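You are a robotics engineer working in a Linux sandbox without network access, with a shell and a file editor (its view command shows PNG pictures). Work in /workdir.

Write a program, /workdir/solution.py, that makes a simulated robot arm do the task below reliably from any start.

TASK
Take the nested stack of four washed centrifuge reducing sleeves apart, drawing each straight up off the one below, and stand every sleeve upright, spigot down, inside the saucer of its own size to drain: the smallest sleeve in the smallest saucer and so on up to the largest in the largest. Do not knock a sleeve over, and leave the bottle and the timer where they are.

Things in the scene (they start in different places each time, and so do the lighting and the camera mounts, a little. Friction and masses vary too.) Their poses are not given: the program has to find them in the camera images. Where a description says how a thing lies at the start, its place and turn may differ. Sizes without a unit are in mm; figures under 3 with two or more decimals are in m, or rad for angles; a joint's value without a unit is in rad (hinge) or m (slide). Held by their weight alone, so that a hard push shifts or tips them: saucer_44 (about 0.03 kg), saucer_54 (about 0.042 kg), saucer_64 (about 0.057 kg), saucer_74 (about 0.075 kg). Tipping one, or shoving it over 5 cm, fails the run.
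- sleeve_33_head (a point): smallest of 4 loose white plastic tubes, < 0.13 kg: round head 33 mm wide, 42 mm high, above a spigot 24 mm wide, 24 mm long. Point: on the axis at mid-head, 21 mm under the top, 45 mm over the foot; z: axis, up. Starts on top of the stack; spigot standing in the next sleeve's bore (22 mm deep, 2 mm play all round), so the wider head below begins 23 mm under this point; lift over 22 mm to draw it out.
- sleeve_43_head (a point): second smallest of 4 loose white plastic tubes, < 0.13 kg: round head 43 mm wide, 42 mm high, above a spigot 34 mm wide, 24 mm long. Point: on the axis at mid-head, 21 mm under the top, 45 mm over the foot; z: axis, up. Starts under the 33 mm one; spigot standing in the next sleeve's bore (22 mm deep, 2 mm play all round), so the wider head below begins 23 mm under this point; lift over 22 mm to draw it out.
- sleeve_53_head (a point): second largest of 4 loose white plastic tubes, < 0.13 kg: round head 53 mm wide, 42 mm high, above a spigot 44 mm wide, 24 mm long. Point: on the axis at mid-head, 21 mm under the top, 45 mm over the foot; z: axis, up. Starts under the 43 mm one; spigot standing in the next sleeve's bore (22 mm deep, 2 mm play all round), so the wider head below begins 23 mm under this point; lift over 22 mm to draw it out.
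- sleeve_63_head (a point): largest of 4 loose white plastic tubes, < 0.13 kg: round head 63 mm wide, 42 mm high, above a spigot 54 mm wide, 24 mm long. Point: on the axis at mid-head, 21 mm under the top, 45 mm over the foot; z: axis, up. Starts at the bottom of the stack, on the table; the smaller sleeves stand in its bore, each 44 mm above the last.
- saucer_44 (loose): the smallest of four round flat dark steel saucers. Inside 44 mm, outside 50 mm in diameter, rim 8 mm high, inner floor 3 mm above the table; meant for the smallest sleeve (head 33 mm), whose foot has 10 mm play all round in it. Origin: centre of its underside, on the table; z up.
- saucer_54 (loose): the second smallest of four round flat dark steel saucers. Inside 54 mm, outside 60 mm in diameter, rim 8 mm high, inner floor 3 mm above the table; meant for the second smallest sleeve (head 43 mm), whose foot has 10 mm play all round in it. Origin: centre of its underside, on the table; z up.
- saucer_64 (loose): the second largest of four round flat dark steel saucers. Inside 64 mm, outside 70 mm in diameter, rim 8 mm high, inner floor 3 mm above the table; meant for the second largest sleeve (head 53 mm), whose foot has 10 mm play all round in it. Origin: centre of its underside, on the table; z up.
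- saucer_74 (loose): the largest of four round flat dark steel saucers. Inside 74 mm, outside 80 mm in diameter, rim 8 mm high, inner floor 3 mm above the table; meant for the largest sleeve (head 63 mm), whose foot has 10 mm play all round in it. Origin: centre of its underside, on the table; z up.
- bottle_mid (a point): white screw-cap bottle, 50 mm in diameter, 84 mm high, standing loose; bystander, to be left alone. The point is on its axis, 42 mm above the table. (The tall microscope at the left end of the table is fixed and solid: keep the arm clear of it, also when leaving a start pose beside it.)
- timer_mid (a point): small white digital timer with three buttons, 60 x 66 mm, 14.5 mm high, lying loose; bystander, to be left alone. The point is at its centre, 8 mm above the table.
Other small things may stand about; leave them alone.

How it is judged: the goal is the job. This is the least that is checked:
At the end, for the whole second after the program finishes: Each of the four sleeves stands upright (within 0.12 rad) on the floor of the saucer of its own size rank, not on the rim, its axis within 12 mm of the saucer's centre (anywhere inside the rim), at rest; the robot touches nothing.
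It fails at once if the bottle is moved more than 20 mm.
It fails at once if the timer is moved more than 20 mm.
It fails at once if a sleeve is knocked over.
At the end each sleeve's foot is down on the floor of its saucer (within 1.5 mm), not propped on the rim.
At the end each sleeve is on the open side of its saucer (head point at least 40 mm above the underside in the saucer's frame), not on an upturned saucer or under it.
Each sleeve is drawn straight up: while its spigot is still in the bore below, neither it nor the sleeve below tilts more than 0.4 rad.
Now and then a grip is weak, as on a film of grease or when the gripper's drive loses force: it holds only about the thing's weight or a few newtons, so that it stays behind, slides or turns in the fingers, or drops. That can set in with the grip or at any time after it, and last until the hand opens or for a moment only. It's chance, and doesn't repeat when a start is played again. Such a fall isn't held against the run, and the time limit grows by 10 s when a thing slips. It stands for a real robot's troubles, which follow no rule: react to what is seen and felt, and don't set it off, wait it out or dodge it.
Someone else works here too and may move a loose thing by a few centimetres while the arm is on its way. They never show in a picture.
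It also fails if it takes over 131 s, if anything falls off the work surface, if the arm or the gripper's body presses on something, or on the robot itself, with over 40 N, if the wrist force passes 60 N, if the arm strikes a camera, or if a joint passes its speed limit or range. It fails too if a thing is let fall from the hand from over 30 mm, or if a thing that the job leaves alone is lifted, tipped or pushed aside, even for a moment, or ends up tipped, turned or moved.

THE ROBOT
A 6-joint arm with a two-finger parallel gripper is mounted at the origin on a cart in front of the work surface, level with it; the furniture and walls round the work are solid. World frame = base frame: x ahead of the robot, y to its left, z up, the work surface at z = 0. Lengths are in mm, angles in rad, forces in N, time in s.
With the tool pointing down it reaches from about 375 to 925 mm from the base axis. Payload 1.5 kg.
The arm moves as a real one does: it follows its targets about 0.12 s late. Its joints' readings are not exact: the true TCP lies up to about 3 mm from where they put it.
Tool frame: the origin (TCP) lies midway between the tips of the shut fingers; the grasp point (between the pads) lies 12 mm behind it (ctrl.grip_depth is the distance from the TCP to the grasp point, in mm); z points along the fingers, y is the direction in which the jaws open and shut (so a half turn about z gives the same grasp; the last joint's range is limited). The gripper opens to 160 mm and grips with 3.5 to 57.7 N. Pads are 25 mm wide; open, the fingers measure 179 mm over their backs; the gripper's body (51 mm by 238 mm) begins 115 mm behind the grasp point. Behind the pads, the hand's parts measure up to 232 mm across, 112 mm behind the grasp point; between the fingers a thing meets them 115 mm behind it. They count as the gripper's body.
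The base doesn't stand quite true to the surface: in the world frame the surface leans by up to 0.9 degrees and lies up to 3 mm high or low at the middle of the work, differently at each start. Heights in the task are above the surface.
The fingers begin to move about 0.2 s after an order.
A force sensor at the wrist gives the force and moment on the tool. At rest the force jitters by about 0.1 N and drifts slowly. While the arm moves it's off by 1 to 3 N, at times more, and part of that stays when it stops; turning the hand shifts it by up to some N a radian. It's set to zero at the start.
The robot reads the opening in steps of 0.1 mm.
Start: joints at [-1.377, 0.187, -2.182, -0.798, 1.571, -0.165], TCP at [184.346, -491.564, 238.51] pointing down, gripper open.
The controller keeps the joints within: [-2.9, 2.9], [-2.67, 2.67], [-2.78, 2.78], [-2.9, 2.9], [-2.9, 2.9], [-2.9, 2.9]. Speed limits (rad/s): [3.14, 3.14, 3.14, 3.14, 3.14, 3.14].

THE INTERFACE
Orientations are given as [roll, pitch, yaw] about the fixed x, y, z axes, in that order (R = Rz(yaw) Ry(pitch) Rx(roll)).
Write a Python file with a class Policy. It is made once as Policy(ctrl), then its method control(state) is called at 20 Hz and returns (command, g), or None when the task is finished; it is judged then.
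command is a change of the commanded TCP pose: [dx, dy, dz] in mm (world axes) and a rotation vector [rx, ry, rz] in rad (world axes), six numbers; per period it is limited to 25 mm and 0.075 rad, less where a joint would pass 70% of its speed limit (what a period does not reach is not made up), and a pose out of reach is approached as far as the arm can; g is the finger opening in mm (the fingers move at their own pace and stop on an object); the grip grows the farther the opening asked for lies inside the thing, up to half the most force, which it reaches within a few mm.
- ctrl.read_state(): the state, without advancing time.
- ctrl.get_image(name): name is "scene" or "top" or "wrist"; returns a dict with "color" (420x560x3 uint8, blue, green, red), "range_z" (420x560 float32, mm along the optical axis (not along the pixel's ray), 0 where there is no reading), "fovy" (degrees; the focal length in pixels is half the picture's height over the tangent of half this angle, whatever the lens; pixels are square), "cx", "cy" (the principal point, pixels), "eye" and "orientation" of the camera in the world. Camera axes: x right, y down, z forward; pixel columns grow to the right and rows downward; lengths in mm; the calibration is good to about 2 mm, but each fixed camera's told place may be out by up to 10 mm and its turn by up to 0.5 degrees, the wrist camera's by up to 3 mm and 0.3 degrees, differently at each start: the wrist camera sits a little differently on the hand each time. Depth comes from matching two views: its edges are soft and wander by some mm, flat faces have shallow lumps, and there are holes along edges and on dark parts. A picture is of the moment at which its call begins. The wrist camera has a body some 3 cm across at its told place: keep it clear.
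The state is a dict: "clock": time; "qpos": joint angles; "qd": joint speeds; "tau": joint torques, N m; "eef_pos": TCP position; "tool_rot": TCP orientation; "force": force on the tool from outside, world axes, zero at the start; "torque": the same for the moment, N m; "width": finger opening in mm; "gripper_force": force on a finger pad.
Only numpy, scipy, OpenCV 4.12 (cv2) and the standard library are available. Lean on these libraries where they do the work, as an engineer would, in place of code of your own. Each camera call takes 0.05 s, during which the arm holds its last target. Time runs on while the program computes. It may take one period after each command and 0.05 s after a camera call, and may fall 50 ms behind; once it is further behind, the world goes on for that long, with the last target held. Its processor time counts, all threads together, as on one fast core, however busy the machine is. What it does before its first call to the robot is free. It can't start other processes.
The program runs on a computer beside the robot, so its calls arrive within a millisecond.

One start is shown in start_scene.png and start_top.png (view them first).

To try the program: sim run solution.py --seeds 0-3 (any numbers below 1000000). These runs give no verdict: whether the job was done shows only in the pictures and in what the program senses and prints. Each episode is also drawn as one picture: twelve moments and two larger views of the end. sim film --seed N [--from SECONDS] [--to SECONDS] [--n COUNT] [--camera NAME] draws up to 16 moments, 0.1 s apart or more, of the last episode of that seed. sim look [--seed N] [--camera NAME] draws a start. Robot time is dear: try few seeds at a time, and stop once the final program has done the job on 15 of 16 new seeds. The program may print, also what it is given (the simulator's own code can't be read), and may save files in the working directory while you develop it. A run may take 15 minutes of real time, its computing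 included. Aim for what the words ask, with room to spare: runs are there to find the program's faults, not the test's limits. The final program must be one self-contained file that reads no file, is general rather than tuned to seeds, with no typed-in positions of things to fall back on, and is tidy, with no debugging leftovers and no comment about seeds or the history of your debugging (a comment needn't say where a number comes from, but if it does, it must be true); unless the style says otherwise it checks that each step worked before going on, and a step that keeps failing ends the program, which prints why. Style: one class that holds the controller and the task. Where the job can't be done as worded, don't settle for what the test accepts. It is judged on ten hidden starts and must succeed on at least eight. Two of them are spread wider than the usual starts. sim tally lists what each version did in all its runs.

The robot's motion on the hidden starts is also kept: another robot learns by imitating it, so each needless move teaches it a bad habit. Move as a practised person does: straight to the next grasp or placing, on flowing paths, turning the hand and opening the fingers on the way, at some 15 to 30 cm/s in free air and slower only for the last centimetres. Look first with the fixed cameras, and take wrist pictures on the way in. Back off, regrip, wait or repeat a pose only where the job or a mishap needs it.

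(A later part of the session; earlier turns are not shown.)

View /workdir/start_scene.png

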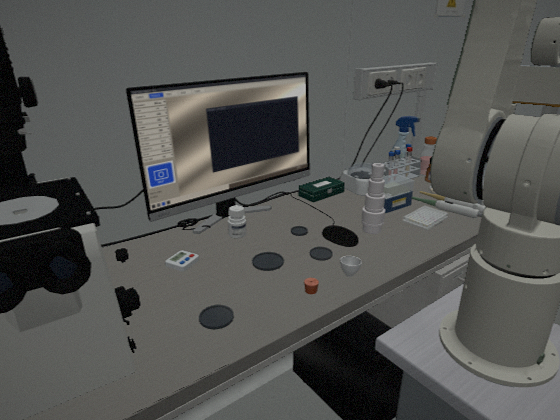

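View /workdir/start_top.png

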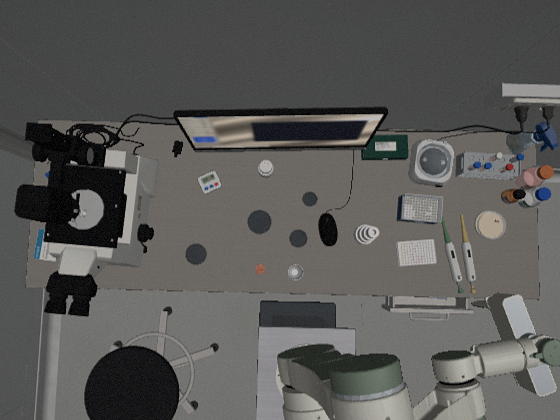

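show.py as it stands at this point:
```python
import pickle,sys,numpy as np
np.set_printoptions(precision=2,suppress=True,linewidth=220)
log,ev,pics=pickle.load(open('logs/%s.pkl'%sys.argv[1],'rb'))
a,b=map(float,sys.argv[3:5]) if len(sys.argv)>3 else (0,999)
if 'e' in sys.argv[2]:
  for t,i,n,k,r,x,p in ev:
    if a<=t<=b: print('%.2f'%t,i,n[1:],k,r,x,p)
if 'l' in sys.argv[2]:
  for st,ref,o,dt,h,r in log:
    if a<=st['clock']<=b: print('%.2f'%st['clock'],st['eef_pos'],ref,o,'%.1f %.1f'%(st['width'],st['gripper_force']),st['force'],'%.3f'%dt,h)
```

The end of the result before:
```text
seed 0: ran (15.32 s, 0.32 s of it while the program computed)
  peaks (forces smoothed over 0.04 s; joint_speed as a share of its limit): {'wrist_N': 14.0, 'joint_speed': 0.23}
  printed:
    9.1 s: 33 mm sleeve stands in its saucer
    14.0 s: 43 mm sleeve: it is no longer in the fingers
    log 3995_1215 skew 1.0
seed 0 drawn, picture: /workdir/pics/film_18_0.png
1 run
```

```bash
cd /workdir; python3 show.py 3995_1215 e; python3 show.py 3995_1215 l 4 15
```

View /workdir/pics/film_18_0.png

```text
0.00 1 choose_grasp 0 (np.float64(-0.19999999999999996), np.float64(0.0)) None [ 183.27 -485.94  245.18   -1.21   -0.01]
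3.32 2 track_sleeve 0 False [571.52 275.56 198.  ] [473.61  83.02 236.03  -0.45  -0.  ]
3.62 3 track_sleeve 0 True [563.63 281.05 198.29] [506.59 146.67 235.1   -0.37  -0.  ]
3.92 4 track_sleeve 0 True [564.1  282.05 198.46] [538.18 210.64 235.05  -0.29  -0.  ]
4.22 5 track_sleeve 0 True [565.29 282.37 198.49] [560.8  269.58 234.48  -0.21  -0.  ]
4.52 6 track_sleeve 0 True [565.22 282.46 198.49] [568.6  286.14 212.9   -0.19   0.  ]
5.27 6 choose_place_yaw 0 -0.19999999999999996 None [568.77 285.77 180.13  -0.2    0.  ]
5.32 7 track_hold 0 None (array([ -2.28,  -0.  , -21.07]), np.float64(0.0), (np.float64(0.01077908352981385), np.float64(20.972050812090174), array([ -2.28,  -0.85, -21.07]))) [568.77 285.65 180.12  -0.2    0.  ]
5.32 7 track_saucer 0 False [ 414.23 -186.23] [568.77 285.65 180.12  -0.2    0.  ]
5.62 8 track_hold 0 None (array([ -2.06,  -0.  , -21.09]), np.float64(0.0), (np.float64(0.0036498052889615603), np.float64(21.01625549157272), array([ -2.06,  -0.67, -21.09]))) [565.92 284.19 184.37  -0.2   -0.  ]
5.62 8 track_saucer 0 False [ 414.23 -186.23] [565.92 284.19 184.37  -0.2   -0.  ]
5.92 9 track_hold 0 None (array([ -2.33,  -0.  , -21.08]), np.float64(0.0), (np.float64(0.004813602567167032), np.float64(20.997195162261356), array([ -2.33,  -0.5 , -21.08]))) [568.03 283.37 221.24  -0.2    0.01]
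5.92 9 track_saucer 0 False [ 414.23 -186.23] [568.03 283.37 221.24  -0.2    0.01]
6.22 10 track_hold 0 None (array([ -2.33,  -0.  , -21.08]), np.float64(0.0), (np.float64(0.004261035233765908), np.float64(20.99935977613241), None)) [552.4  237.65 226.14  -0.2    0.  ]
6.22 10 track_saucer 0 False [ 414.23 -186.23] [552.4  237.65 226.14  -0.2    0.  ]
6.52 11 track_hold 0 None (array([ -2.36,  -0.  , -21.06]), np.float64(0.0), (np.float64(0.0049442050489752485), np.float64(20.94443131276307), array([ -2.36,  -0.62, -21.06]))) [530.4  170.59 206.08  -0.2   -0.  ]
6.52 11 track_saucer 0 False [ 414.23 -186.23] [530.4  170.59 206.08  -0.2   -0.  ]
6.82 12 track_hold 0 None (array([ -2.28,  -0.  , -21.1 ]), np.float64(0.0), (np.float64(0.006090908776932916), np.float64(21.076281243868856), array([ -2.28,  -0.08, -21.1 ]))) [509.63 104.45 184.79  -0.2   -0.  ]
6.82 12 track_saucer 0 False [ 414.23 -186.23] [509.63 104.45 184.79  -0.2   -0.  ]
7.12 13 track_hold 0 None (array([ -2.19,  -0.  , -21.07]), np.float64(0.0), (np.float64(0.002431596491518618), np.float64(20.99841429573623), array([ -2.19,  -0.37, -21.07]))) [489.43  38.28 164.02  -0.2    0.  ]
7.12 13 track_saucer 0 True [ 410.04 -188.14] [489.43  38.28 164.02  -0.2    0.  ]
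7.42 14 track_hold 0 None (array([ -2.66,   0.  , -21.06]), np.float64(0.0), (np.float64(0.0050680391434774425), np.float64(21.03853529052079), array([ -2.66,   0.06, -21.06]))) [468.75 -28.14 142.56  -0.2    0.  ]
7.42 14 track_saucer 0 True [ 410.43 -187.15] [468.75 -28.14 142.56  -0.2    0.  ]
7.72 15 track_hold 0 None (array([ -2.07,  -0.  , -21.07]), np.float64(0.0), (np.float64(0.007271977379883914), np.float64(20.958970461136623), array([ -2.07,  -0.26, -21.07]))) [446.88 -94.43 121.44  -0.2    0.  ]
7.72 15 track_saucer 0 True [ 410.32 -186.74] [446.88 -94.43 121.44  -0.2    0.  ]
8.02 16 track_hold 0 None (array([ -2.46,  -0.  , -21.13]), np.float64(0.0), (np.float64(0.005922285377532408), np.float64(21.102128915528667), array([ -2.46,  -0.5 , -21.13]))) [ 425.82 -156.66  101.75   -0.2     0.  ]
8.02 16 track_saucer 0 True [ 409.97 -186.21] [ 425.82 -156.66  101.75   -0.2     0.  ]
9.07 17 track_sleeve 0 True [ 409.67 -190.34   69.13] [ 410.61 -190.65   46.01   -0.2    -0.  ]
9.07 17 choose_grasp 1 (np.float64(0.0), np.float64(0.0)) None [ 410.61 -190.65   46.01   -0.2    -0.  ]
11.07 18 track_sleeve 1 False [565.22 282.46 154.  ] [498.38  83.72 170.85  -0.08  -0.  ]
11.37 19 track_sleeve 1 True [562.88 281.2  153.95] [521.44 150.16 188.12  -0.06  -0.  ]
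11.67 20 track_sleeve 1 True [563.75 282.78 153.96] [543.57 217.43 195.86  -0.03  -0.  ]
11.97 21 track_sleeve 1 True [564.2  283.35 154.03] [559.96 272.35 191.62  -0.    -0.  ]
12.27 22 track_sleeve 1 True [564.25 283.3  154.09] [565.9  286.29 168.76   0.    -0.  ]
13.02 22 choose_place_yaw 1 0.0 None [566.16 286.67 136.06   0.     0.  ]
13.07 23 track_hold 1 None (array([ -1.55,   0.  , -21.1 ]), np.float64(0.0), (np.float64(0.002326018474701613), np.float64(21.04437451600118), array([ -1.55,   0.17, -21.1 ]))) [566.09 286.71 136.07   0.     0.  ]
13.07 23 track_saucer 1 True [439.96 239.81] [566.09 286.71 136.07   0.     0.  ]
13.37 24 track_hold 1 None (array([  0.86,   0.  , -16.28]), np.float64(0.0), (np.float64(-0.004084047113970334), np.float64(16.27647170888714), array([  0.86,   0.31, -16.28]))) [563.45 285.85 140.66   0.    -0.  ]
13.37 24 track_saucer 1 True [439.8  239.68] [563.45 285.85 140.66   0.    -0.  ]
13.67 25 track_hold 1 None (array([-0.76, -0.  , 20.71]), np.float64(0.0), (np.float64(0.003858516610031364), np.float64(-20.539446905499684), array([-0.76, -0.32, 20.71]))) [564.6  285.57 177.31   0.     0.01]
13.67 25 track_saucer 1 True [439.62 239.79] [564.6  285.57 177.31   0.     0.01]
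4.02 [545.9  231.15 223.18] [555.76 259.31 235.98  -0.23  -0.  ] 63.0 63.1 0.0 [-0.49  3.82  0.4 ] 0.001 None
4.07 [548.46 236.96 222.77] [558.57 267.02 235.45  -0.22  -0.  ] 63.0 63.1 0.0 [-3.12 -5.77  0.35] 0.001 None
4.12 [552.82 249.52 222.64] [560.81 273.13 234.12  -0.21  -0.  ] 63.0 63.1 0.0 [ 0.29  0.36 -0.25] 0.001 None
4.17 [556.6  261.06 222.84] [562.41 277.47 231.69  -0.21  -0.  ] 63.0 63.1 0.0 [-2.08  0.68 -0.42] 0.002 None
4.22 [560.79 269.58 222.98] [564.   281.51 223.35  -0.2   -0.  ] 63.0 63.1 0.0 [0.27 0.21 1.25] 0.046 None
4.32 [564.27 281.03 219.81] [564.33 282.03 217.87  -0.2   -0.  ] 63.0 63.1 0.0 [-0.9   2.2  -0.28] 0.001 None
4.37 [565.42 282.67 217.68] [564.58 282.18 211.99  -0.2    0.  ] 63.0 63.1 0.0 [-2.66 -1.18  0.27] 0.001 None
4.42 [567.8  285.31 214.18] [564.82 282.24 206.02  -0.2    0.  ] 63.0 63.1 0.0 [-0.59  1.35  2.01] 0.001 None
4.47 [568.27 286.27 207.97] [565.03 282.3  200.24  -0.2    0.  ] 63.0 63.1 0.0 [-1.44  0.84 -0.43] 0.001 None
4.52 [568.6  286.14 201.4 ] [565.26 282.37 190.59  -0.2    0.  ] 63.0 63.1 0.0 [-0.92 -0.13 -0.41] 0.036 None
4.62 [567.4  285.82 188.76] [565.27 282.39 187.24  -0.2    0.  ] 63.0 63.1 0.0 [-1.63 -0.25 -2.02] 0.001 None
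4.67 [567.8  285.87 185.18] [565.26 282.4  184.86  -0.2    0.  ] 63.0 63.1 0.0 [-2.38 -1.36 -0.95] 0.001 None
4.72 [569.93 286.77 182.01] [565.25 282.42 183.23  -0.2    0.  ] 63.0 63.1 0.0 [-0.15  0.37  1.86] 0.001 None
4.77 [569.23 286.21 176.7 ] [565.23 282.44 182.09  -0.2    0.  ] 63.0 63.1 0.0 [-1.62 -1.15 -0.72] 0.001 None
4.82 [567.96 285.86 172.36] [565.22 282.45 181.21  -0.2    0.  ] 25.0 63.1 0.0 [-1.38 -0.53 -1.9 ] 0.001 None
4.87 [567.77 285.99 170.43] [565.22 282.46 180.49  -0.2    0.  ] 25.0 63.1 0.0 [-1.68 -0.43 -1.01] 0.001 None
4.92 [568.55 286.12 170.05] [565.22 282.46 179.96  -0.2    0.  ] 25.0 63.1 0.0 [-0.98 -0.13 -0.27] 0.001 None
4.97 [569.25 286.31 170.11] [565.22 282.46 179.69  -0.2    0.  ] 25.0 63.1 0.0 [-1.12 -0.32  0.01] 0.001 None
5.02 [569.47 286.54 169.99] [565.22 282.46 179.61  -0.2    0.  ] 25.0 63.1 0.0 [-1.35 -0.2  -0.06] 0.001 None
5.07 [569.37 286.45 169.58] [565.22 282.46 179.61  -0.2    0.  ] 25.0 58.6 0.0 [-1.22 -0.45 -0.31] 0.001 None
5.12 [569.11 286.27 169.09] [565.22 282.46 179.61  -0.2    0.  ] 25.0 50.4 0.0 [-1.51 -0.35 -0.3 ] 0.001 None
5.17 [568.86 286.11 168.77] [565.22 282.46 179.61  -0.2    0.  ] 25.0 41.0 0.5 [-2.36 -0.31  0.34] 0.001 None
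5.22 [568.8  285.95 168.68] [565.22 282.46 179.61  -0.2    0.  ] 25.0 32.3 29.6 [-1.41 -0.31  0.08] 0.001 None
5.27 [568.8  285.78 168.63] [565.22 282.46 179.73  -0.2    0.  ] 25.0 32.1 28.8 [-1.33 -0.59  0.53] 0.005 0
5.32 [568.81 285.66 168.62] [565.22 282.46 181.57  -0.2    0.  ] 25.0 32.1 28.8 [-1.39 -0.46  0.4 ] 0.123 0
5.42 [568.79 285.5  168.59] [565.22 282.46 183.97  -0.2    0.  ] 25.0 32.1 28.8 [-1.35 -0.27  1.25] 0.001 0
5.47 [568.7  285.4  168.61] [565.22 282.46 187.57  -0.2    0.  ] 25.0 32.1 28.8 [-0.97  0.02  0.69] 0.001 0
5.52 [567.73 284.84 168.78] [565.22 282.46 192.25  -0.2    0.  ] 25.0 32.1 28.8 [-1.21 -0.79 -0.65] 0.001 0
5.57 [566.38 284.33 169.84] [565.22 282.46 197.73  -0.2    0.  ] 25.0 32.1 28.8 [-1.65 -0.72 -1.6 ] 0.001 0
5.62 [565.86 284.17 172.88] [565.19 282.39 209.57  -0.2    0.  ] 25.0 32.1 28.8 [-1.8  -0.14 -1.74] 0.092 0
5.72 [567.97 284.98 184.38] [565.04 281.91 215.27  -0.2    0.  ] 25.0 32.1 28.8 [-0.84 -0.86  1.12] 0.001 0
5.77 [568.2  285.07 189.11] [564.56 280.41 220.34  -0.2    0.  ] 25.0 32.1 28.8 [ 0.1   0.31 -0.71] 0.001 0
5.82 [566.53 284.05 194.28] [563.55 277.22 224.37  -0.2    0.  ] 25.0 32.1 28.8 [-2.14 -1.32 -2.67] 0.001 0
5.87 [567.26 284.27 202.34] [561.87 271.91 227.08  -0.2    0.  ] 25.0 32.1 28.8 [-0.9  -0.12  0.2 ] 0.001 0
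5.92 [568.1  283.4  209.74] [556.52 255.06 228.23  -0.2    0.  ] 25.0 32.1 28.8 [-0.34  0.41  1.35] 0.085 0
6.02 [566.82 276.6  217.89] [553.17 244.53 226.99  -0.2    0.  ] 25.0 32.1 28.8 [-1.34 -0.78  0.8 ] 0.001 0
6.07 [564.95 272.62 218.9 ] [549.67 233.5  224.91  -0.2    0.  ] 25.0 32.1 28.8 [0.99 5.57 1.24] 0.001 0
6.12 [560.37 261.36 217.86] [546.16 222.41 222.24  -0.2    0.  ] 25.0 32.1 28.8 [-2.24  0.31 -0.53] 0.001 0
6.17 [556.68 248.83 216.54] [542.67 211.4  219.13  -0.2    0.  ] 25.0 32.1 28.8 [-0.77 -1.38  0.58] 0.001 0
6.22 [552.41 237.66 214.64] [535.73 189.53 212.18  -0.2    0.  ] 25.0 32.1 28.8 [-1.99 -1.16  0.14] 0.081 0
6.32 [545.3  215.65 209.24] [532.28 178.61 208.59  -0.2    0.  ] 25.0 32.1 28.8 [-2.58 -4.57 -0.95] 0.001 0
6.37 [543.06 209.7  207.37] [528.82 167.7  205.    -0.2    0.  ] 25.0 32.1 28.8 [-0.64  5.5  -0.16] 0.001 0
6.42 [540.49 195.94 204.76] [525.36 156.78 201.41  -0.2    0.  ] 25.0 32.1 28.8 [-2.16 -0.31  0.88] 0.001 0
6.47 [536.   181.65 199.61] [521.9  145.87 197.83  -0.2    0.  ] 25.0 32.1 28.8 [-0.95 -2.82 -0.51] 0.001 0
6.52 [530.39 170.59 194.58] [514.98 124.03 190.66  -0.2    0.  ] 25.0 32.1 28.8 [-3.4  -0.49 -2.02] 0.106 0
6.62 [523.77 149.03 187.61] [511.52 113.11 187.07  -0.2    0.  ] 25.0 32.1 28.8 [-2.06 -3.63 -1.7 ] 0.002 0
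6.67 [521.98 143.41 185.82] [508.06 102.19 183.5   -0.2    0.  ] 25.0 32.1 28.8 [-0.08  6.33 -0.21] 0.002 0
6.72 [519.98 129.04 183.31] [504.6   91.27 179.92  -0.2    0.  ] 25.0 32.1 28.8 [ 0.1  -2.04  2.44] 0.001 0
6.77 [515.07 115.35 178.03] [501.14  80.35 176.35  -0.2    0.  ] 25.0 32.1 28.8 [-0.67 -2.52 -1.25] 0.001 0
6.82 [509.63 104.45 173.29] [494.22  58.51 169.22  -0.2    0.  ] 25.0 32.1 28.8 [-2.21  0.07 -1.94] 0.069 0
6.92 [503.35  83.05 167.01] [490.76  47.58 165.66  -0.2    0.  ] 25.0 32.1 28.8 [-2.71 -3.72 -1.22] 0.001 0
6.97 [501.78  77.25 165.24] [487.29  36.66 162.1   -0.2    0.  ] 25.0 32.1 28.8 [-0.84  6.58  0.13] 0.001 0
7.02 [499.71  62.37 162.55] [483.83  25.73 158.55  -0.2    0.  ] 25.0 32.1 28.8 [-0.28 -2.12  2.07] 0.001 0
7.07 [494.53  49.14 157.2 ] [480.37  14.8  155.    -0.2    0.  ] 25.0 32.1 28.8 [-1.38 -1.76 -0.75] 0.001 0
7.12 [489.46  38.28 152.52] [473.41  -7.05 147.93  -0.2    0.  ] 25.0 32.1 28.8 [-2.46  1.06 -0.62] 0.075 0
7.22 [482.57  16.9  145.34] [469.89 -17.97 144.4   -0.2    0.  ] 25.0 32.1 28.8 [-2.4  -3.19 -2.03] 0.001 0
7.27 [481.19  10.86 143.57] [466.33 -28.88 140.9   -0.2    0.  ] 25.0 32.1 28.8 [-1.01  7.35  0.32] 0.001 0
7.32 [478.83  -4.37 140.74] [462.72 -39.78 137.41  -0.2    0.  ] 25.0 32.1 28.8 [ 0.26 -1.88  1.62] 0.001 0
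7.37 [473.58 -17.36 135.51] [459.07 -50.67 133.95  -0.2    0.  ] 25.0 32.1 28.8 [-1.05 -1.35 -0.98] 0.001 0
7.42 [468.78 -28.14 131.06] [451.7  -72.44 127.05  -0.2    0.  ] 25.0 32.1 28.8 [-2.66  0.77 -0.7 ] 0.082 0
7.52 [461.4  -49.42 123.89] [448.01 -83.33 123.61  -0.2    0.  ] 25.0 32.1 28.8 [-2.14 -3.53 -2.07] 0.001 0
7.57 [460.01 -55.6  122.15] [444.33 -94.21 120.18  -0.2    0.  ] 25.0 32.1 28.8 [0.07 6.94 0.1 ] 0.001 0
7.62 [456.89 -70.88 119.16] [ 440.68 -105.06  116.77   -0.2     0.  ] 25.0 32.1 28.8 [-0.43 -2.27  0.66] 0.001 0
7.67 [451.5  -83.81 114.16] [ 437.08 -115.8   113.4    -0.2     0.  ] 25.0 32.1 28.8 [-2.24 -1.4  -1.86] 0.001 0
7.72 [446.92 -94.45 109.94] [ 430.13 -136.47  106.95   -0.2     0.  ] 25.0 32.1 28.8 [-1.54  1.05 -0.98] 0.072 0
7.82 [ 439.28 -115.54  102.89] [ 426.85 -146.13  103.96   -0.2     0.  ] 25.0 32.1 28.8 [-2.18 -3.2  -2.07] 0.001 0
7.87 [ 437.91 -121.64  101.12] [ 423.73 -155.2   101.17   -0.2     0.  ] 25.0 32.1 28.8 [0.22 6.26 1.06] 0.001 0
7.92 [ 434.39 -135.87   98.08] [ 420.81 -163.55   98.63   -0.2     0.  ] 25.0 32.1 28.8 [-1.17 -0.57  1.29] 0.001 0
7.97 [ 429.49 -147.83   93.72] [ 418.19 -170.93   96.3    -0.2     0.  ] 25.0 32.1 28.8 [-2.06 -2.27 -0.99] 0.001 0
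8.02 [ 425.84 -156.68   90.25] [ 414.36 -181.54   91.28   -0.2     0.  ] 25.0 32.1 28.8 [-1.44 -0.16 -0.85] 0.084 0
8.12 [ 419.71 -172.7    85.03] [ 413.27 -184.5    87.98   -0.2     0.  ] 25.0 32.1 28.8 [-2.49 -2.75 -1.26] 0.001 0
8.17 [ 418.85 -176.44   83.78] [ 412.68 -186.09   83.89   -0.2     0.  ] 25.0 32.1 28.8 [-1.21  2.37  0.83] 0.000 0
8.22 [ 416.92 -183.35   81.22] [ 412.43 -186.7    79.04   -0.2     0.  ] 25.0 32.1 28.8 [-1.8  -1.47  0.8 ] 0.002 0
8.27 [ 414.59 -187.92   77.13] [ 412.38 -186.79   73.73   -0.2     0.  ] 25.0 32.1 28.8 [-2.02 -2.27 -0.26] 0.001 0
8.32 [ 413.5  -189.32   72.6 ] [ 412.38 -186.74   68.36   -0.2     0.  ] 25.0 32.1 28.8 [-1.46 -0.35  0.03] 0.001 0
8.37 [ 412.79 -190.61   67.72] [ 412.38 -186.71   63.41   -0.2     0.  ] 25.0 32.1 28.8 [-1.83 -1.76 -0.33] 0.001 0
8.42 [ 412.69 -190.69   62.43] [ 412.38 -186.7    59.17   -0.2     0.  ] 25.0 32.1 28.8 [-1.41 -0.48  0.14] 0.001 0
8.47 [ 412.41 -190.39   56.83] [ 412.38 -186.7    55.73   -0.2     0.  ] 25.0 32.1 28.8 [-1.37 -0.41 -0.44] 0.001 0
8.52 [ 411.78 -190.07   51.33] [ 412.38 -186.7    53.05   -0.2     0.  ] 25.0 32.1 28.8 [-1.68 -0.21 -0.76] 0.001 0
8.57 [ 411.19 -189.58   46.42] [ 412.38 -186.7    51.     -0.2     0.  ] 25.0 32.1 28.8 [-0.97 -0.38 -1.21] 0.001 0
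8.62 [ 410.76 -189.26   42.4 ] [ 412.38 -186.7    49.43   -0.2     0.  ] 25.0 32.1 28.8 [-1.41 -0.88 -1.27] 0.001 0
8.67 [ 410.68 -189.23   39.43] [ 412.38 -186.7    48.21   -0.2     0.  ] 25.0 32.1 28.8 [-1.42 -0.61 -1.27] 0.002 0
8.72 [ 410.73 -189.2    37.34] [ 412.38 -186.7    47.24   -0.2     0.  ] 25.0 32.1 28.8 [-1.11 -0.42 -0.4 ] 0.001 0
8.77 [ 411.32 -189.41   36.41] [ 411.33 -189.41   47.91   -0.2    -0.  ] 57.0 32.1 28.9 [-1.91  0.77  8.06] 0.001 0
8.82 [ 412.44 -190.03   36.36] [ 411.33 -189.41   47.91   -0.2    -0.  ] 57.0 32.1 28.9 [-3.61  1.3  13.13] 0.001 0
8.87 [ 413.02 -190.45   36.32] [ 411.33 -189.41   47.91   -0.2    -0.  ] 57.0 32.1 28.9 [-3.38  1.56 14.23] 0.001 0
8.92 [ 413.12 -190.81   36.32] [ 411.33 -189.41   47.91   -0.2    -0.  ] 57.0 32.1 28.9 [-2.67  1.64 12.  ] 0.000 0
8.97 [ 413.14 -191.06   36.31] [ 411.33 -189.41   47.91   -0.2    -0.  ] 57.0 32.1 28.9 [-2.51  1.61 12.16] 0.001 0
9.02 [ 411.67 -191.13   35.23] [ 411.33 -189.41   47.91   -0.2    -0.  ] 57.0 36.5 0.0 [-1.49 -0.67 -0.21] 0.001 0
9.07 [ 410.6  -190.65   34.51] [ 411.33 -189.41   48.55   -0.2    -0.  ] 57.0 44.6 0.0 [-2.79 -0.6  -1.37] 0.032 None
9.17 [ 410.86 -190.77   34.64] [ 411.33 -189.41   49.87   -0.2    -0.  ] 57.0 55.4 0.0 [-1.52 -0.44 -0.33] 0.001 None
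9.22 [ 410.61 -190.53   34.46] [ 411.33 -189.41   52.27   -0.2    -0.  ] 57.0 56.4 0.0 [-1.23 -0.43 -0.35] 0.001 None
9.27 [ 410.4  -190.49   34.85] [ 411.33 -189.41   55.87   -0.2    -0.  ] 57.0 56.8 0.0 [-0.84 -0.35 -0.07] 0.001 None
9.32 [ 409.91 -190.25   35.81] [ 411.33 -189.41   60.55   -0.2    -0.  ] 57.0 57.0 0.0 [-1.19 -0.25 -0.89] 0.001 None
9.37 [ 409.5  -189.99   37.86] [ 411.33 -189.41   66.02   -0.2    -0.  ] 57.0 57.0 0.0 [-1.02 -0.15 -1.22] 0.001 None
9.42 [ 409.25 -189.85   41.22] [ 411.33 -189.41   71.91   -0.2    -0.  ] 57.0 57.0 0.0 [-1.37 -0.5  -0.91] 0.001 None
9.47 [ 409.3  -189.86   45.88] [ 411.33 -189.41   77.91   -0.2    -0.  ] 57.0 57.0 0.0 [-1.04 -0.68 -0.76] 0.001 None
9.52 [ 409.49 -189.98   51.45] [ 411.37 -189.27   83.87   -0.2    -0.  ] 57.0 57.0 0.0 [-1.59 -0.23 -0.81] 0.001 None
9.57 [ 409.69 -190.14   57.57] [ 411.61 -188.55   89.66   -0.2    -0.  ] 57.0 57.0 0.0 [-1.09 -0.47 -0.24] 0.001 None
9.62 [ 409.9  -190.25   63.94] [ 412.25 -186.6    95.09   -0.2    -0.  ] 57.0 57.0 0.0 [-0.37 -0.33  0.03] 0.001 None
9.67 [ 410.   -190.34   70.29] [ 413.48 -182.83   99.98   -0.2    -0.  ] 57.0 57.0 0.0 [-1.17 -1.02  0.46] 0.001 None
9.72 [ 410.   -189.94   76.38] [ 415.41 -176.91  104.25   -0.19   -0.  ] 57.0 57.0 0.0 [-1.96 -1.25 -0.41] 0.001 None
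9.77 [ 410.47 -188.13   82.1 ] [ 418.02 -168.91  107.92   -0.19   -0.  ] 73.0 57.0 0.0 [-1.99 -0.94  0.23] 0.001 None
9.82 [ 411.61 -184.79   87.37] [ 421.16 -159.27  111.1    -0.19   -0.  ] 73.0 57.0 0.0 [-1.5  -1.35 -0.11] 0.001 None
9.87 [ 413.57 -179.52   92.06] [ 424.63 -148.63  113.99   -0.18   -0.  ] 73.0 57.0 0.0 [-2.06 -1.71 -0.13] 0.001 None
9.92 [ 416.23 -172.18   96.11] [ 428.23 -137.6   116.77   -0.18   -0.  ] 73.0 57.0 0.0 [-1.68 -1.1  -0.18] 0.001 None
9.97 [ 419.36 -163.05   99.55] [ 431.85 -126.49  119.52   -0.17   -0.  ] 73.0 57.0 0.0 [-2.57 -0.88 -0.57] 0.001 None
10.02 [ 422.56 -152.51  102.44] [ 435.47 -115.39  122.28   -0.17   -0.  ] 73.0 61.4 0.0 [-1.65 -0.17 -0.63] 0.001 None
10.07 [ 425.54 -141.1   104.93] [ 439.09 -104.28  125.03   -0.16   -0.  ] 73.0 68.4 0.0 [-1.18 -0.1  -0.69] 0.001 None
10.12 [ 428.63 -129.47  107.32] [442.71 -93.18 127.79  -0.16  -0.  ] 73.0 71.4 0.0 [-0.57 -0.35 -1.31] 0.001 None
10.17 [ 432.17 -118.08  109.96] [446.33 -82.08 130.54  -0.15  -0.  ] 73.0 72.4 0.0 [-1.77  0.47 -0.64] 0.001 None
10.22 [ 435.91 -106.77  112.73] [449.95 -70.97 133.3   -0.15  -0.  ] 73.0 72.8 0.0 [-1.98 -0.1  -0.21] 0.001 None
10.27 [439.64 -95.46 115.5 ] [453.58 -59.87 136.05  -0.14  -0.  ] 73.0 72.9 0.0 [-1.93 -0.58 -0.63] 0.001 None
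10.32 [443.35 -84.18 118.27] [457.2  -48.77 138.81  -0.14  -0.  ] 73.0 73.0 0.0 [-1.44 -1.   -0.23] 0.001 None
10.37 [447.03 -72.92 121.04] [460.82 -37.66 141.56  -0.14  -0.  ] 73.0 73.0 0.0 [-1.27 -0.95 -0.72] 0.001 None
10.42 [450.71 -61.68 123.8 ] [464.44 -26.56 144.32  -0.13  -0.  ] 73.0 73.0 0.0 [-1.46 -0.17  0.3 ] 0.001 None
10.47 [454.38 -50.45 126.56] [468.06 -15.45 147.07  -0.13  -0.  ] 73.0 73.0 0.0 [-0.7   0.08 -0.15] 0.001 None
10.52 [458.05 -39.23 129.32] [471.68  -4.35 149.83  -0.12  -0.  ] 73.0 73.0 0.0 [-1.27 -0.79 -0.17] 0.001 None
10.57 [461.72 -28.02 132.07] [475.3    6.75 152.59  -0.12  -0.  ] 73.0 73.0 0.0 [-1.29 -0.96  0.01] 0.001 None
10.62 [465.39 -16.82 134.82] [478.92  17.86 155.34  -0.11  -0.  ] 73.0 73.0 0.0 [-1.12 -1.04 -0.18] 0.002 None
10.67 [469.05  -5.63 137.56] [482.55  28.96 158.1   -0.11  -0.  ] 73.0 73.0 0.0 [-0.7  -0.88  0.82] 0.001 None
10.72 [472.71   5.56 140.3 ] [486.17  40.07 160.85  -0.1   -0.  ] 73.0 73.0 0.0 [-1.27 -0.87  1.03] 0.001 None
10.77 [476.37  16.74 143.03] [489.79  51.17 163.61  -0.1   -0.  ] 73.0 73.0 0.0 [-1.93 -0.87  0.21] 0.001 None
10.82 [480.03  27.92 145.76] [493.41  62.27 166.36  -0.09  -0.  ] 73.0 73.0 0.0 [-1.71 -1.44 -0.14] 0.001 None
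10.87 [483.69  39.09 148.49] [497.03  73.38 169.12  -0.09  -0.  ] 73.0 73.0 0.0 [-2.06 -1.12 -0.26] 0.001 None
10.92 [487.35  50.25 151.2 ] [500.65  84.48 171.87  -0.08  -0.  ] 73.0 73.0 0.0 [-0.69 -0.88 -0.38] 0.001 None
10.97 [491.01  61.41 153.92] [504.27  95.58 174.63  -0.08  -0.  ] 73.0 73.0 0.0 [-1.06 -0.29 -0.32] 0.001 None
11.02 [494.67  72.57 156.63] [507.89 106.69 177.38  -0.07  -0.  ] 73.0 73.0 0.0 [-1.06 -0.89  0.16] 0.001 None
11.07 [498.34  83.72 159.35] [515.14 128.9  182.87  -0.06  -0.  ] 73.0 73.0 0.0 [-1.04 -0.43 -0.73] 0.043 None
11.17 [505.78 104.81 165.42] [518.76 140.02 185.57  -0.06  -0.  ] 73.0 73.0 0.0 [-1.67  3.22  0.8 ] 0.001 None
11.22 [508.19 111.05 167.12] [522.39 151.14 188.19  -0.06  -0.  ] 73.0 73.0 0.0 [-3.03 -6.02 -1.13] 0.001 None
11.27 [511.16 125.3  168.96] [526.03 162.3  190.6   -0.05  -0.  ] 73.0 73.0 0.0 [-2.18  0.74 -1.49] 0.001 None
11.32 [516.19 138.79 173.04] [529.68 173.48 192.64  -0.05  -0.  ] 73.0 73.0 0.0 [-2.27  0.18  0.35] 0.002 None
11.37 [521.43 150.17 176.62] [536.96 195.93 195.07  -0.04  -0.  ] 73.0 73.0 0.0 [-0.66 -1.32  0.74] 0.041 None
11.47 [528.21 171.97 181.15] [540.53 207.1  195.41  -0.03  -0.  ] 73.0 73.0 0.0 [-0.91  2.74  0.02] 0.001 None
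11.52 [530.54 178.1  181.84] [543.98 218.08 195.3   -0.03  -0.  ] 73.0 73.0 0.0 [-2.89 -6.82 -0.34] 0.001 None
11.57 [534.04 192.27 182.19] [547.27 228.73 194.92  -0.02  -0.  ] 73.0 73.0 0.0 [-1.58  0.67 -1.27] 0.001 None
11.62 [538.56 206.09 183.6 ] [550.34 238.89 194.43  -0.02  -0.  ] 73.0 73.0 0.0 [-2.49  0.55  0.41] 0.001 None
11.67 [543.56 217.43 184.36] [555.85 257.29 193.45  -0.01  -0.  ] 73.0 73.0 0.0 [-0.33 -1.08  1.23] 0.038 None
11.77 [548.71 237.91 182.92] [558.21 265.11 192.86  -0.01  -0.  ] 73.0 73.0 0.0 [-0.97  2.54 -0.02] 0.001 None
11.82 [550.67 243.28 181.99] [560.2  271.61 191.91  -0.    -0.  ] 73.0 73.0 0.0 [-3.41 -5.42 -0.1 ] 0.001 None
11.87 [554.07 254.47 181.15] [561.73 276.54 190.25  -0.    -0.  ] 73.0 73.0 0.0 [-1.28  0.21 -0.37] 0.001 None
11.92 [556.66 265.12 180.62] [562.79 279.84 187.59  -0.    -0.  ] 73.0 73.0 0.0 [-1.42  1.48  0.24] 0.001 None
11.97 [559.94 272.35 180.12] [563.71 282.58 179.06  -0.    -0.  ] 73.0 73.0 0.0 [-0.5   0.31  0.16] 0.025 None
12.07 [562.66 281.85 176.47] [563.84 282.88 173.57  -0.    -0.  ] 73.0 73.0 0.0 [-0.65  1.21 -0.3 ] 0.001 None
12.12 [563.66 283.37 174.27] [563.93 283.01 167.68   0.     0.  ] 73.0 73.0 0.0 [-2.03 -1.33  0.84] 0.000 None
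12.17 [565.84 285.6  170.59] [564.02 283.12 161.71   0.     0.  ] 73.0 73.0 0.0 [-0.43  0.42  1.45] 0.001 None
12.22 [565.89 286.28 164.08] [564.1  283.23 155.95   0.     0.  ] 73.0 73.0 0.0 [-1.76 -0.43  0.28] 0.001 None
12.27 [565.89 286.29 157.26] [564.19 283.34 146.34   0.     0.  ] 73.0 73.0 0.0 [-1.51 -0.11 -0.52] 0.039 None
12.37 [564.69 285.85 144.62] [564.21 283.34 143.03   0.     0.  ] 73.0 73.0 0.0 [-1.33 -0.09 -2.23] 0.001 None
12.42 [565.04 285.97 141.03] [564.22 283.33 140.7    0.     0.  ] 73.0 73.0 0.0 [-3.17 -0.79 -0.64] 0.002 None
12.47 [567.24 287.1  137.83] [564.23 283.32 139.11   0.     0.  ] 73.0 73.0 0.0 [-0.31  1.09  1.86] 0.001 None
12.52 [566.59 286.66 132.65] [564.24 283.31 138.01   0.     0.  ] 73.0 73.0 0.0 [-1.41 -0.06 -1.08] 0.001 None
12.57 [565.4  286.31 128.45] [564.24 283.31 137.14   0.     0.  ] 35.0 73.0 0.0 [-1.66  0.14 -1.59] 0.001 None
12.62 [565.24 286.4  126.53] [564.25 283.3  136.43   0.     0.  ] 35.0 73.0 0.0 [-1.74 -0.4  -0.76] 0.001 None
12.67 [565.9  286.67 126.07] [564.25 283.3  135.91   0.     0.  ] 35.0 73.0 0.0 [-1.65 -0.62 -0.46] 0.001 None
12.72 [566.55 286.93 126.04] [564.25 283.3  135.63   0.     0.  ] 35.0 73.0 0.0 [-1.38 -0.39 -0.2 ] 0.001 None
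12.77 [566.86 287.06 125.88] [564.25 283.3  135.56   0.     0.  ] 35.0 73.0 0.0 [-1.23 -0.29  0.18] 0.001 None
12.82 [566.79 287.02 125.47] [564.25 283.3  135.56   0.     0.  ] 35.0 68.6 0.0 [-1.26 -0.39 -0.19] 0.000 None
12.87 [566.54 286.92 125.  ] [564.25 283.3  135.56   0.     0.  ] 35.0 60.5 0.0 [-1.42 -0.59 -0.08] 0.001 None
12.92 [566.29 286.86 124.69] [564.25 283.3  135.56   0.     0.  ] 35.0 51.0 0.0 [-1.47 -0.68 -0.24] 0.001 None
12.97 [566.25 286.72 124.62] [564.25 283.3  135.56   0.     0.  ] 35.0 42.4 29.5 [-1.15 -0.8   0.22] 0.001 None
13.02 [566.19 286.67 124.56] [564.25 283.3  135.67   0.     0.  ] 35.0 42.1 28.8 [-0.97 -1.08  0.48] 0.004 1
13.07 [566.12 286.72 124.57] [564.25 283.3  137.52   0.     0.  ] 35.0 42.1 28.8 [-1.02 -0.67  0.32] 0.100 1
13.17 [566.06 286.68 124.55] [564.25 283.3  139.92   0.     0.  ] 35.0 42.3 21.6 [-1.16 -0.42  0.81] 0.001 1
13.22 [565.86 286.59 124.44] [564.25 283.3  143.52   0.     0.  ] 35.0 42.8 3.8 [-0.98 -0.63  0.21] 0.001 1
13.27 [565.01 286.19 124.62] [564.25 283.3  148.2    0.     0.  ] 35.0 42.9 1.5 [-1.44 -0.7  -1.18] 0.000 1
13.32 [564.04 285.93 126.1 ] [564.25 283.3  153.67   0.     0.  ] 35.0 42.9 1.3 [-1.41 -0.98 -1.12] 0.001 1
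13.37 [563.4  285.83 129.16] [564.18 283.28 165.52   0.     0.  ] 35.0 42.8 1.3 [-1.65 -0.41 -1.54] 0.070 1
13.47 [565.23 286.22 140.11] [563.7  283.11 171.26   0.     0.  ] 35.0 40.3 1.6 [-1.91 -0.64  1.27] 0.002 1
13.52 [565.58 286.26 144.78] [562.21 282.59 176.44   0.     0.  ] 35.0 40.3 1.3 [-0.41  0.97 -0.54] 0.001 1
13.57 [563.92 285.28 150.14] [559.04 281.49 180.72   0.     0.  ] 35.0 40.3 1.3 [-2.75 -1.11 -2.77] 0.001 1
13.62 [564.6  285.73 158.36] [553.75 279.65 183.84   0.     0.  ] 35.0 38.8 0.0 [-1.31  0.4  -0.43] 0.001 1
13.67 [564.67 285.6  165.81] [537.02 273.82 187.12   0.     0.  ] 35.0 36.3 0.0 [-0.3   0.12  1.09] 0.065 1
13.77 [559.07 283.43 174.66] [526.65 270.19 188.19   0.     0.  ] 35.0 35.1 0.0 [-1.94 -0.88  1.62] 0.001 1
13.82 [553.93 281.6  175.73] [515.98 266.46 189.14   0.     0.  ] 35.0 35.0 0.0 [3.09 1.7  0.22] 0.001 1
13.87 [542.34 276.53 175.87] [505.66 262.84 189.53   0.     0.  ] 35.0 35.0 0.0 [-1.95 -2.11 -0.81] 0.001 1
13.92 [530.1  273.31 176.85] [495.99 259.43 188.62   0.     0.  ] 35.0 35.0 0.0 [-2.07 -0.2  -0.26] 0.001 1
13.97 [518.62 269.02 177.81] [495.99 259.43 188.62   0.     0.  ] 35.0 35.0 0.0 [-2.79 -0.84  0.72] 0.020 1
```

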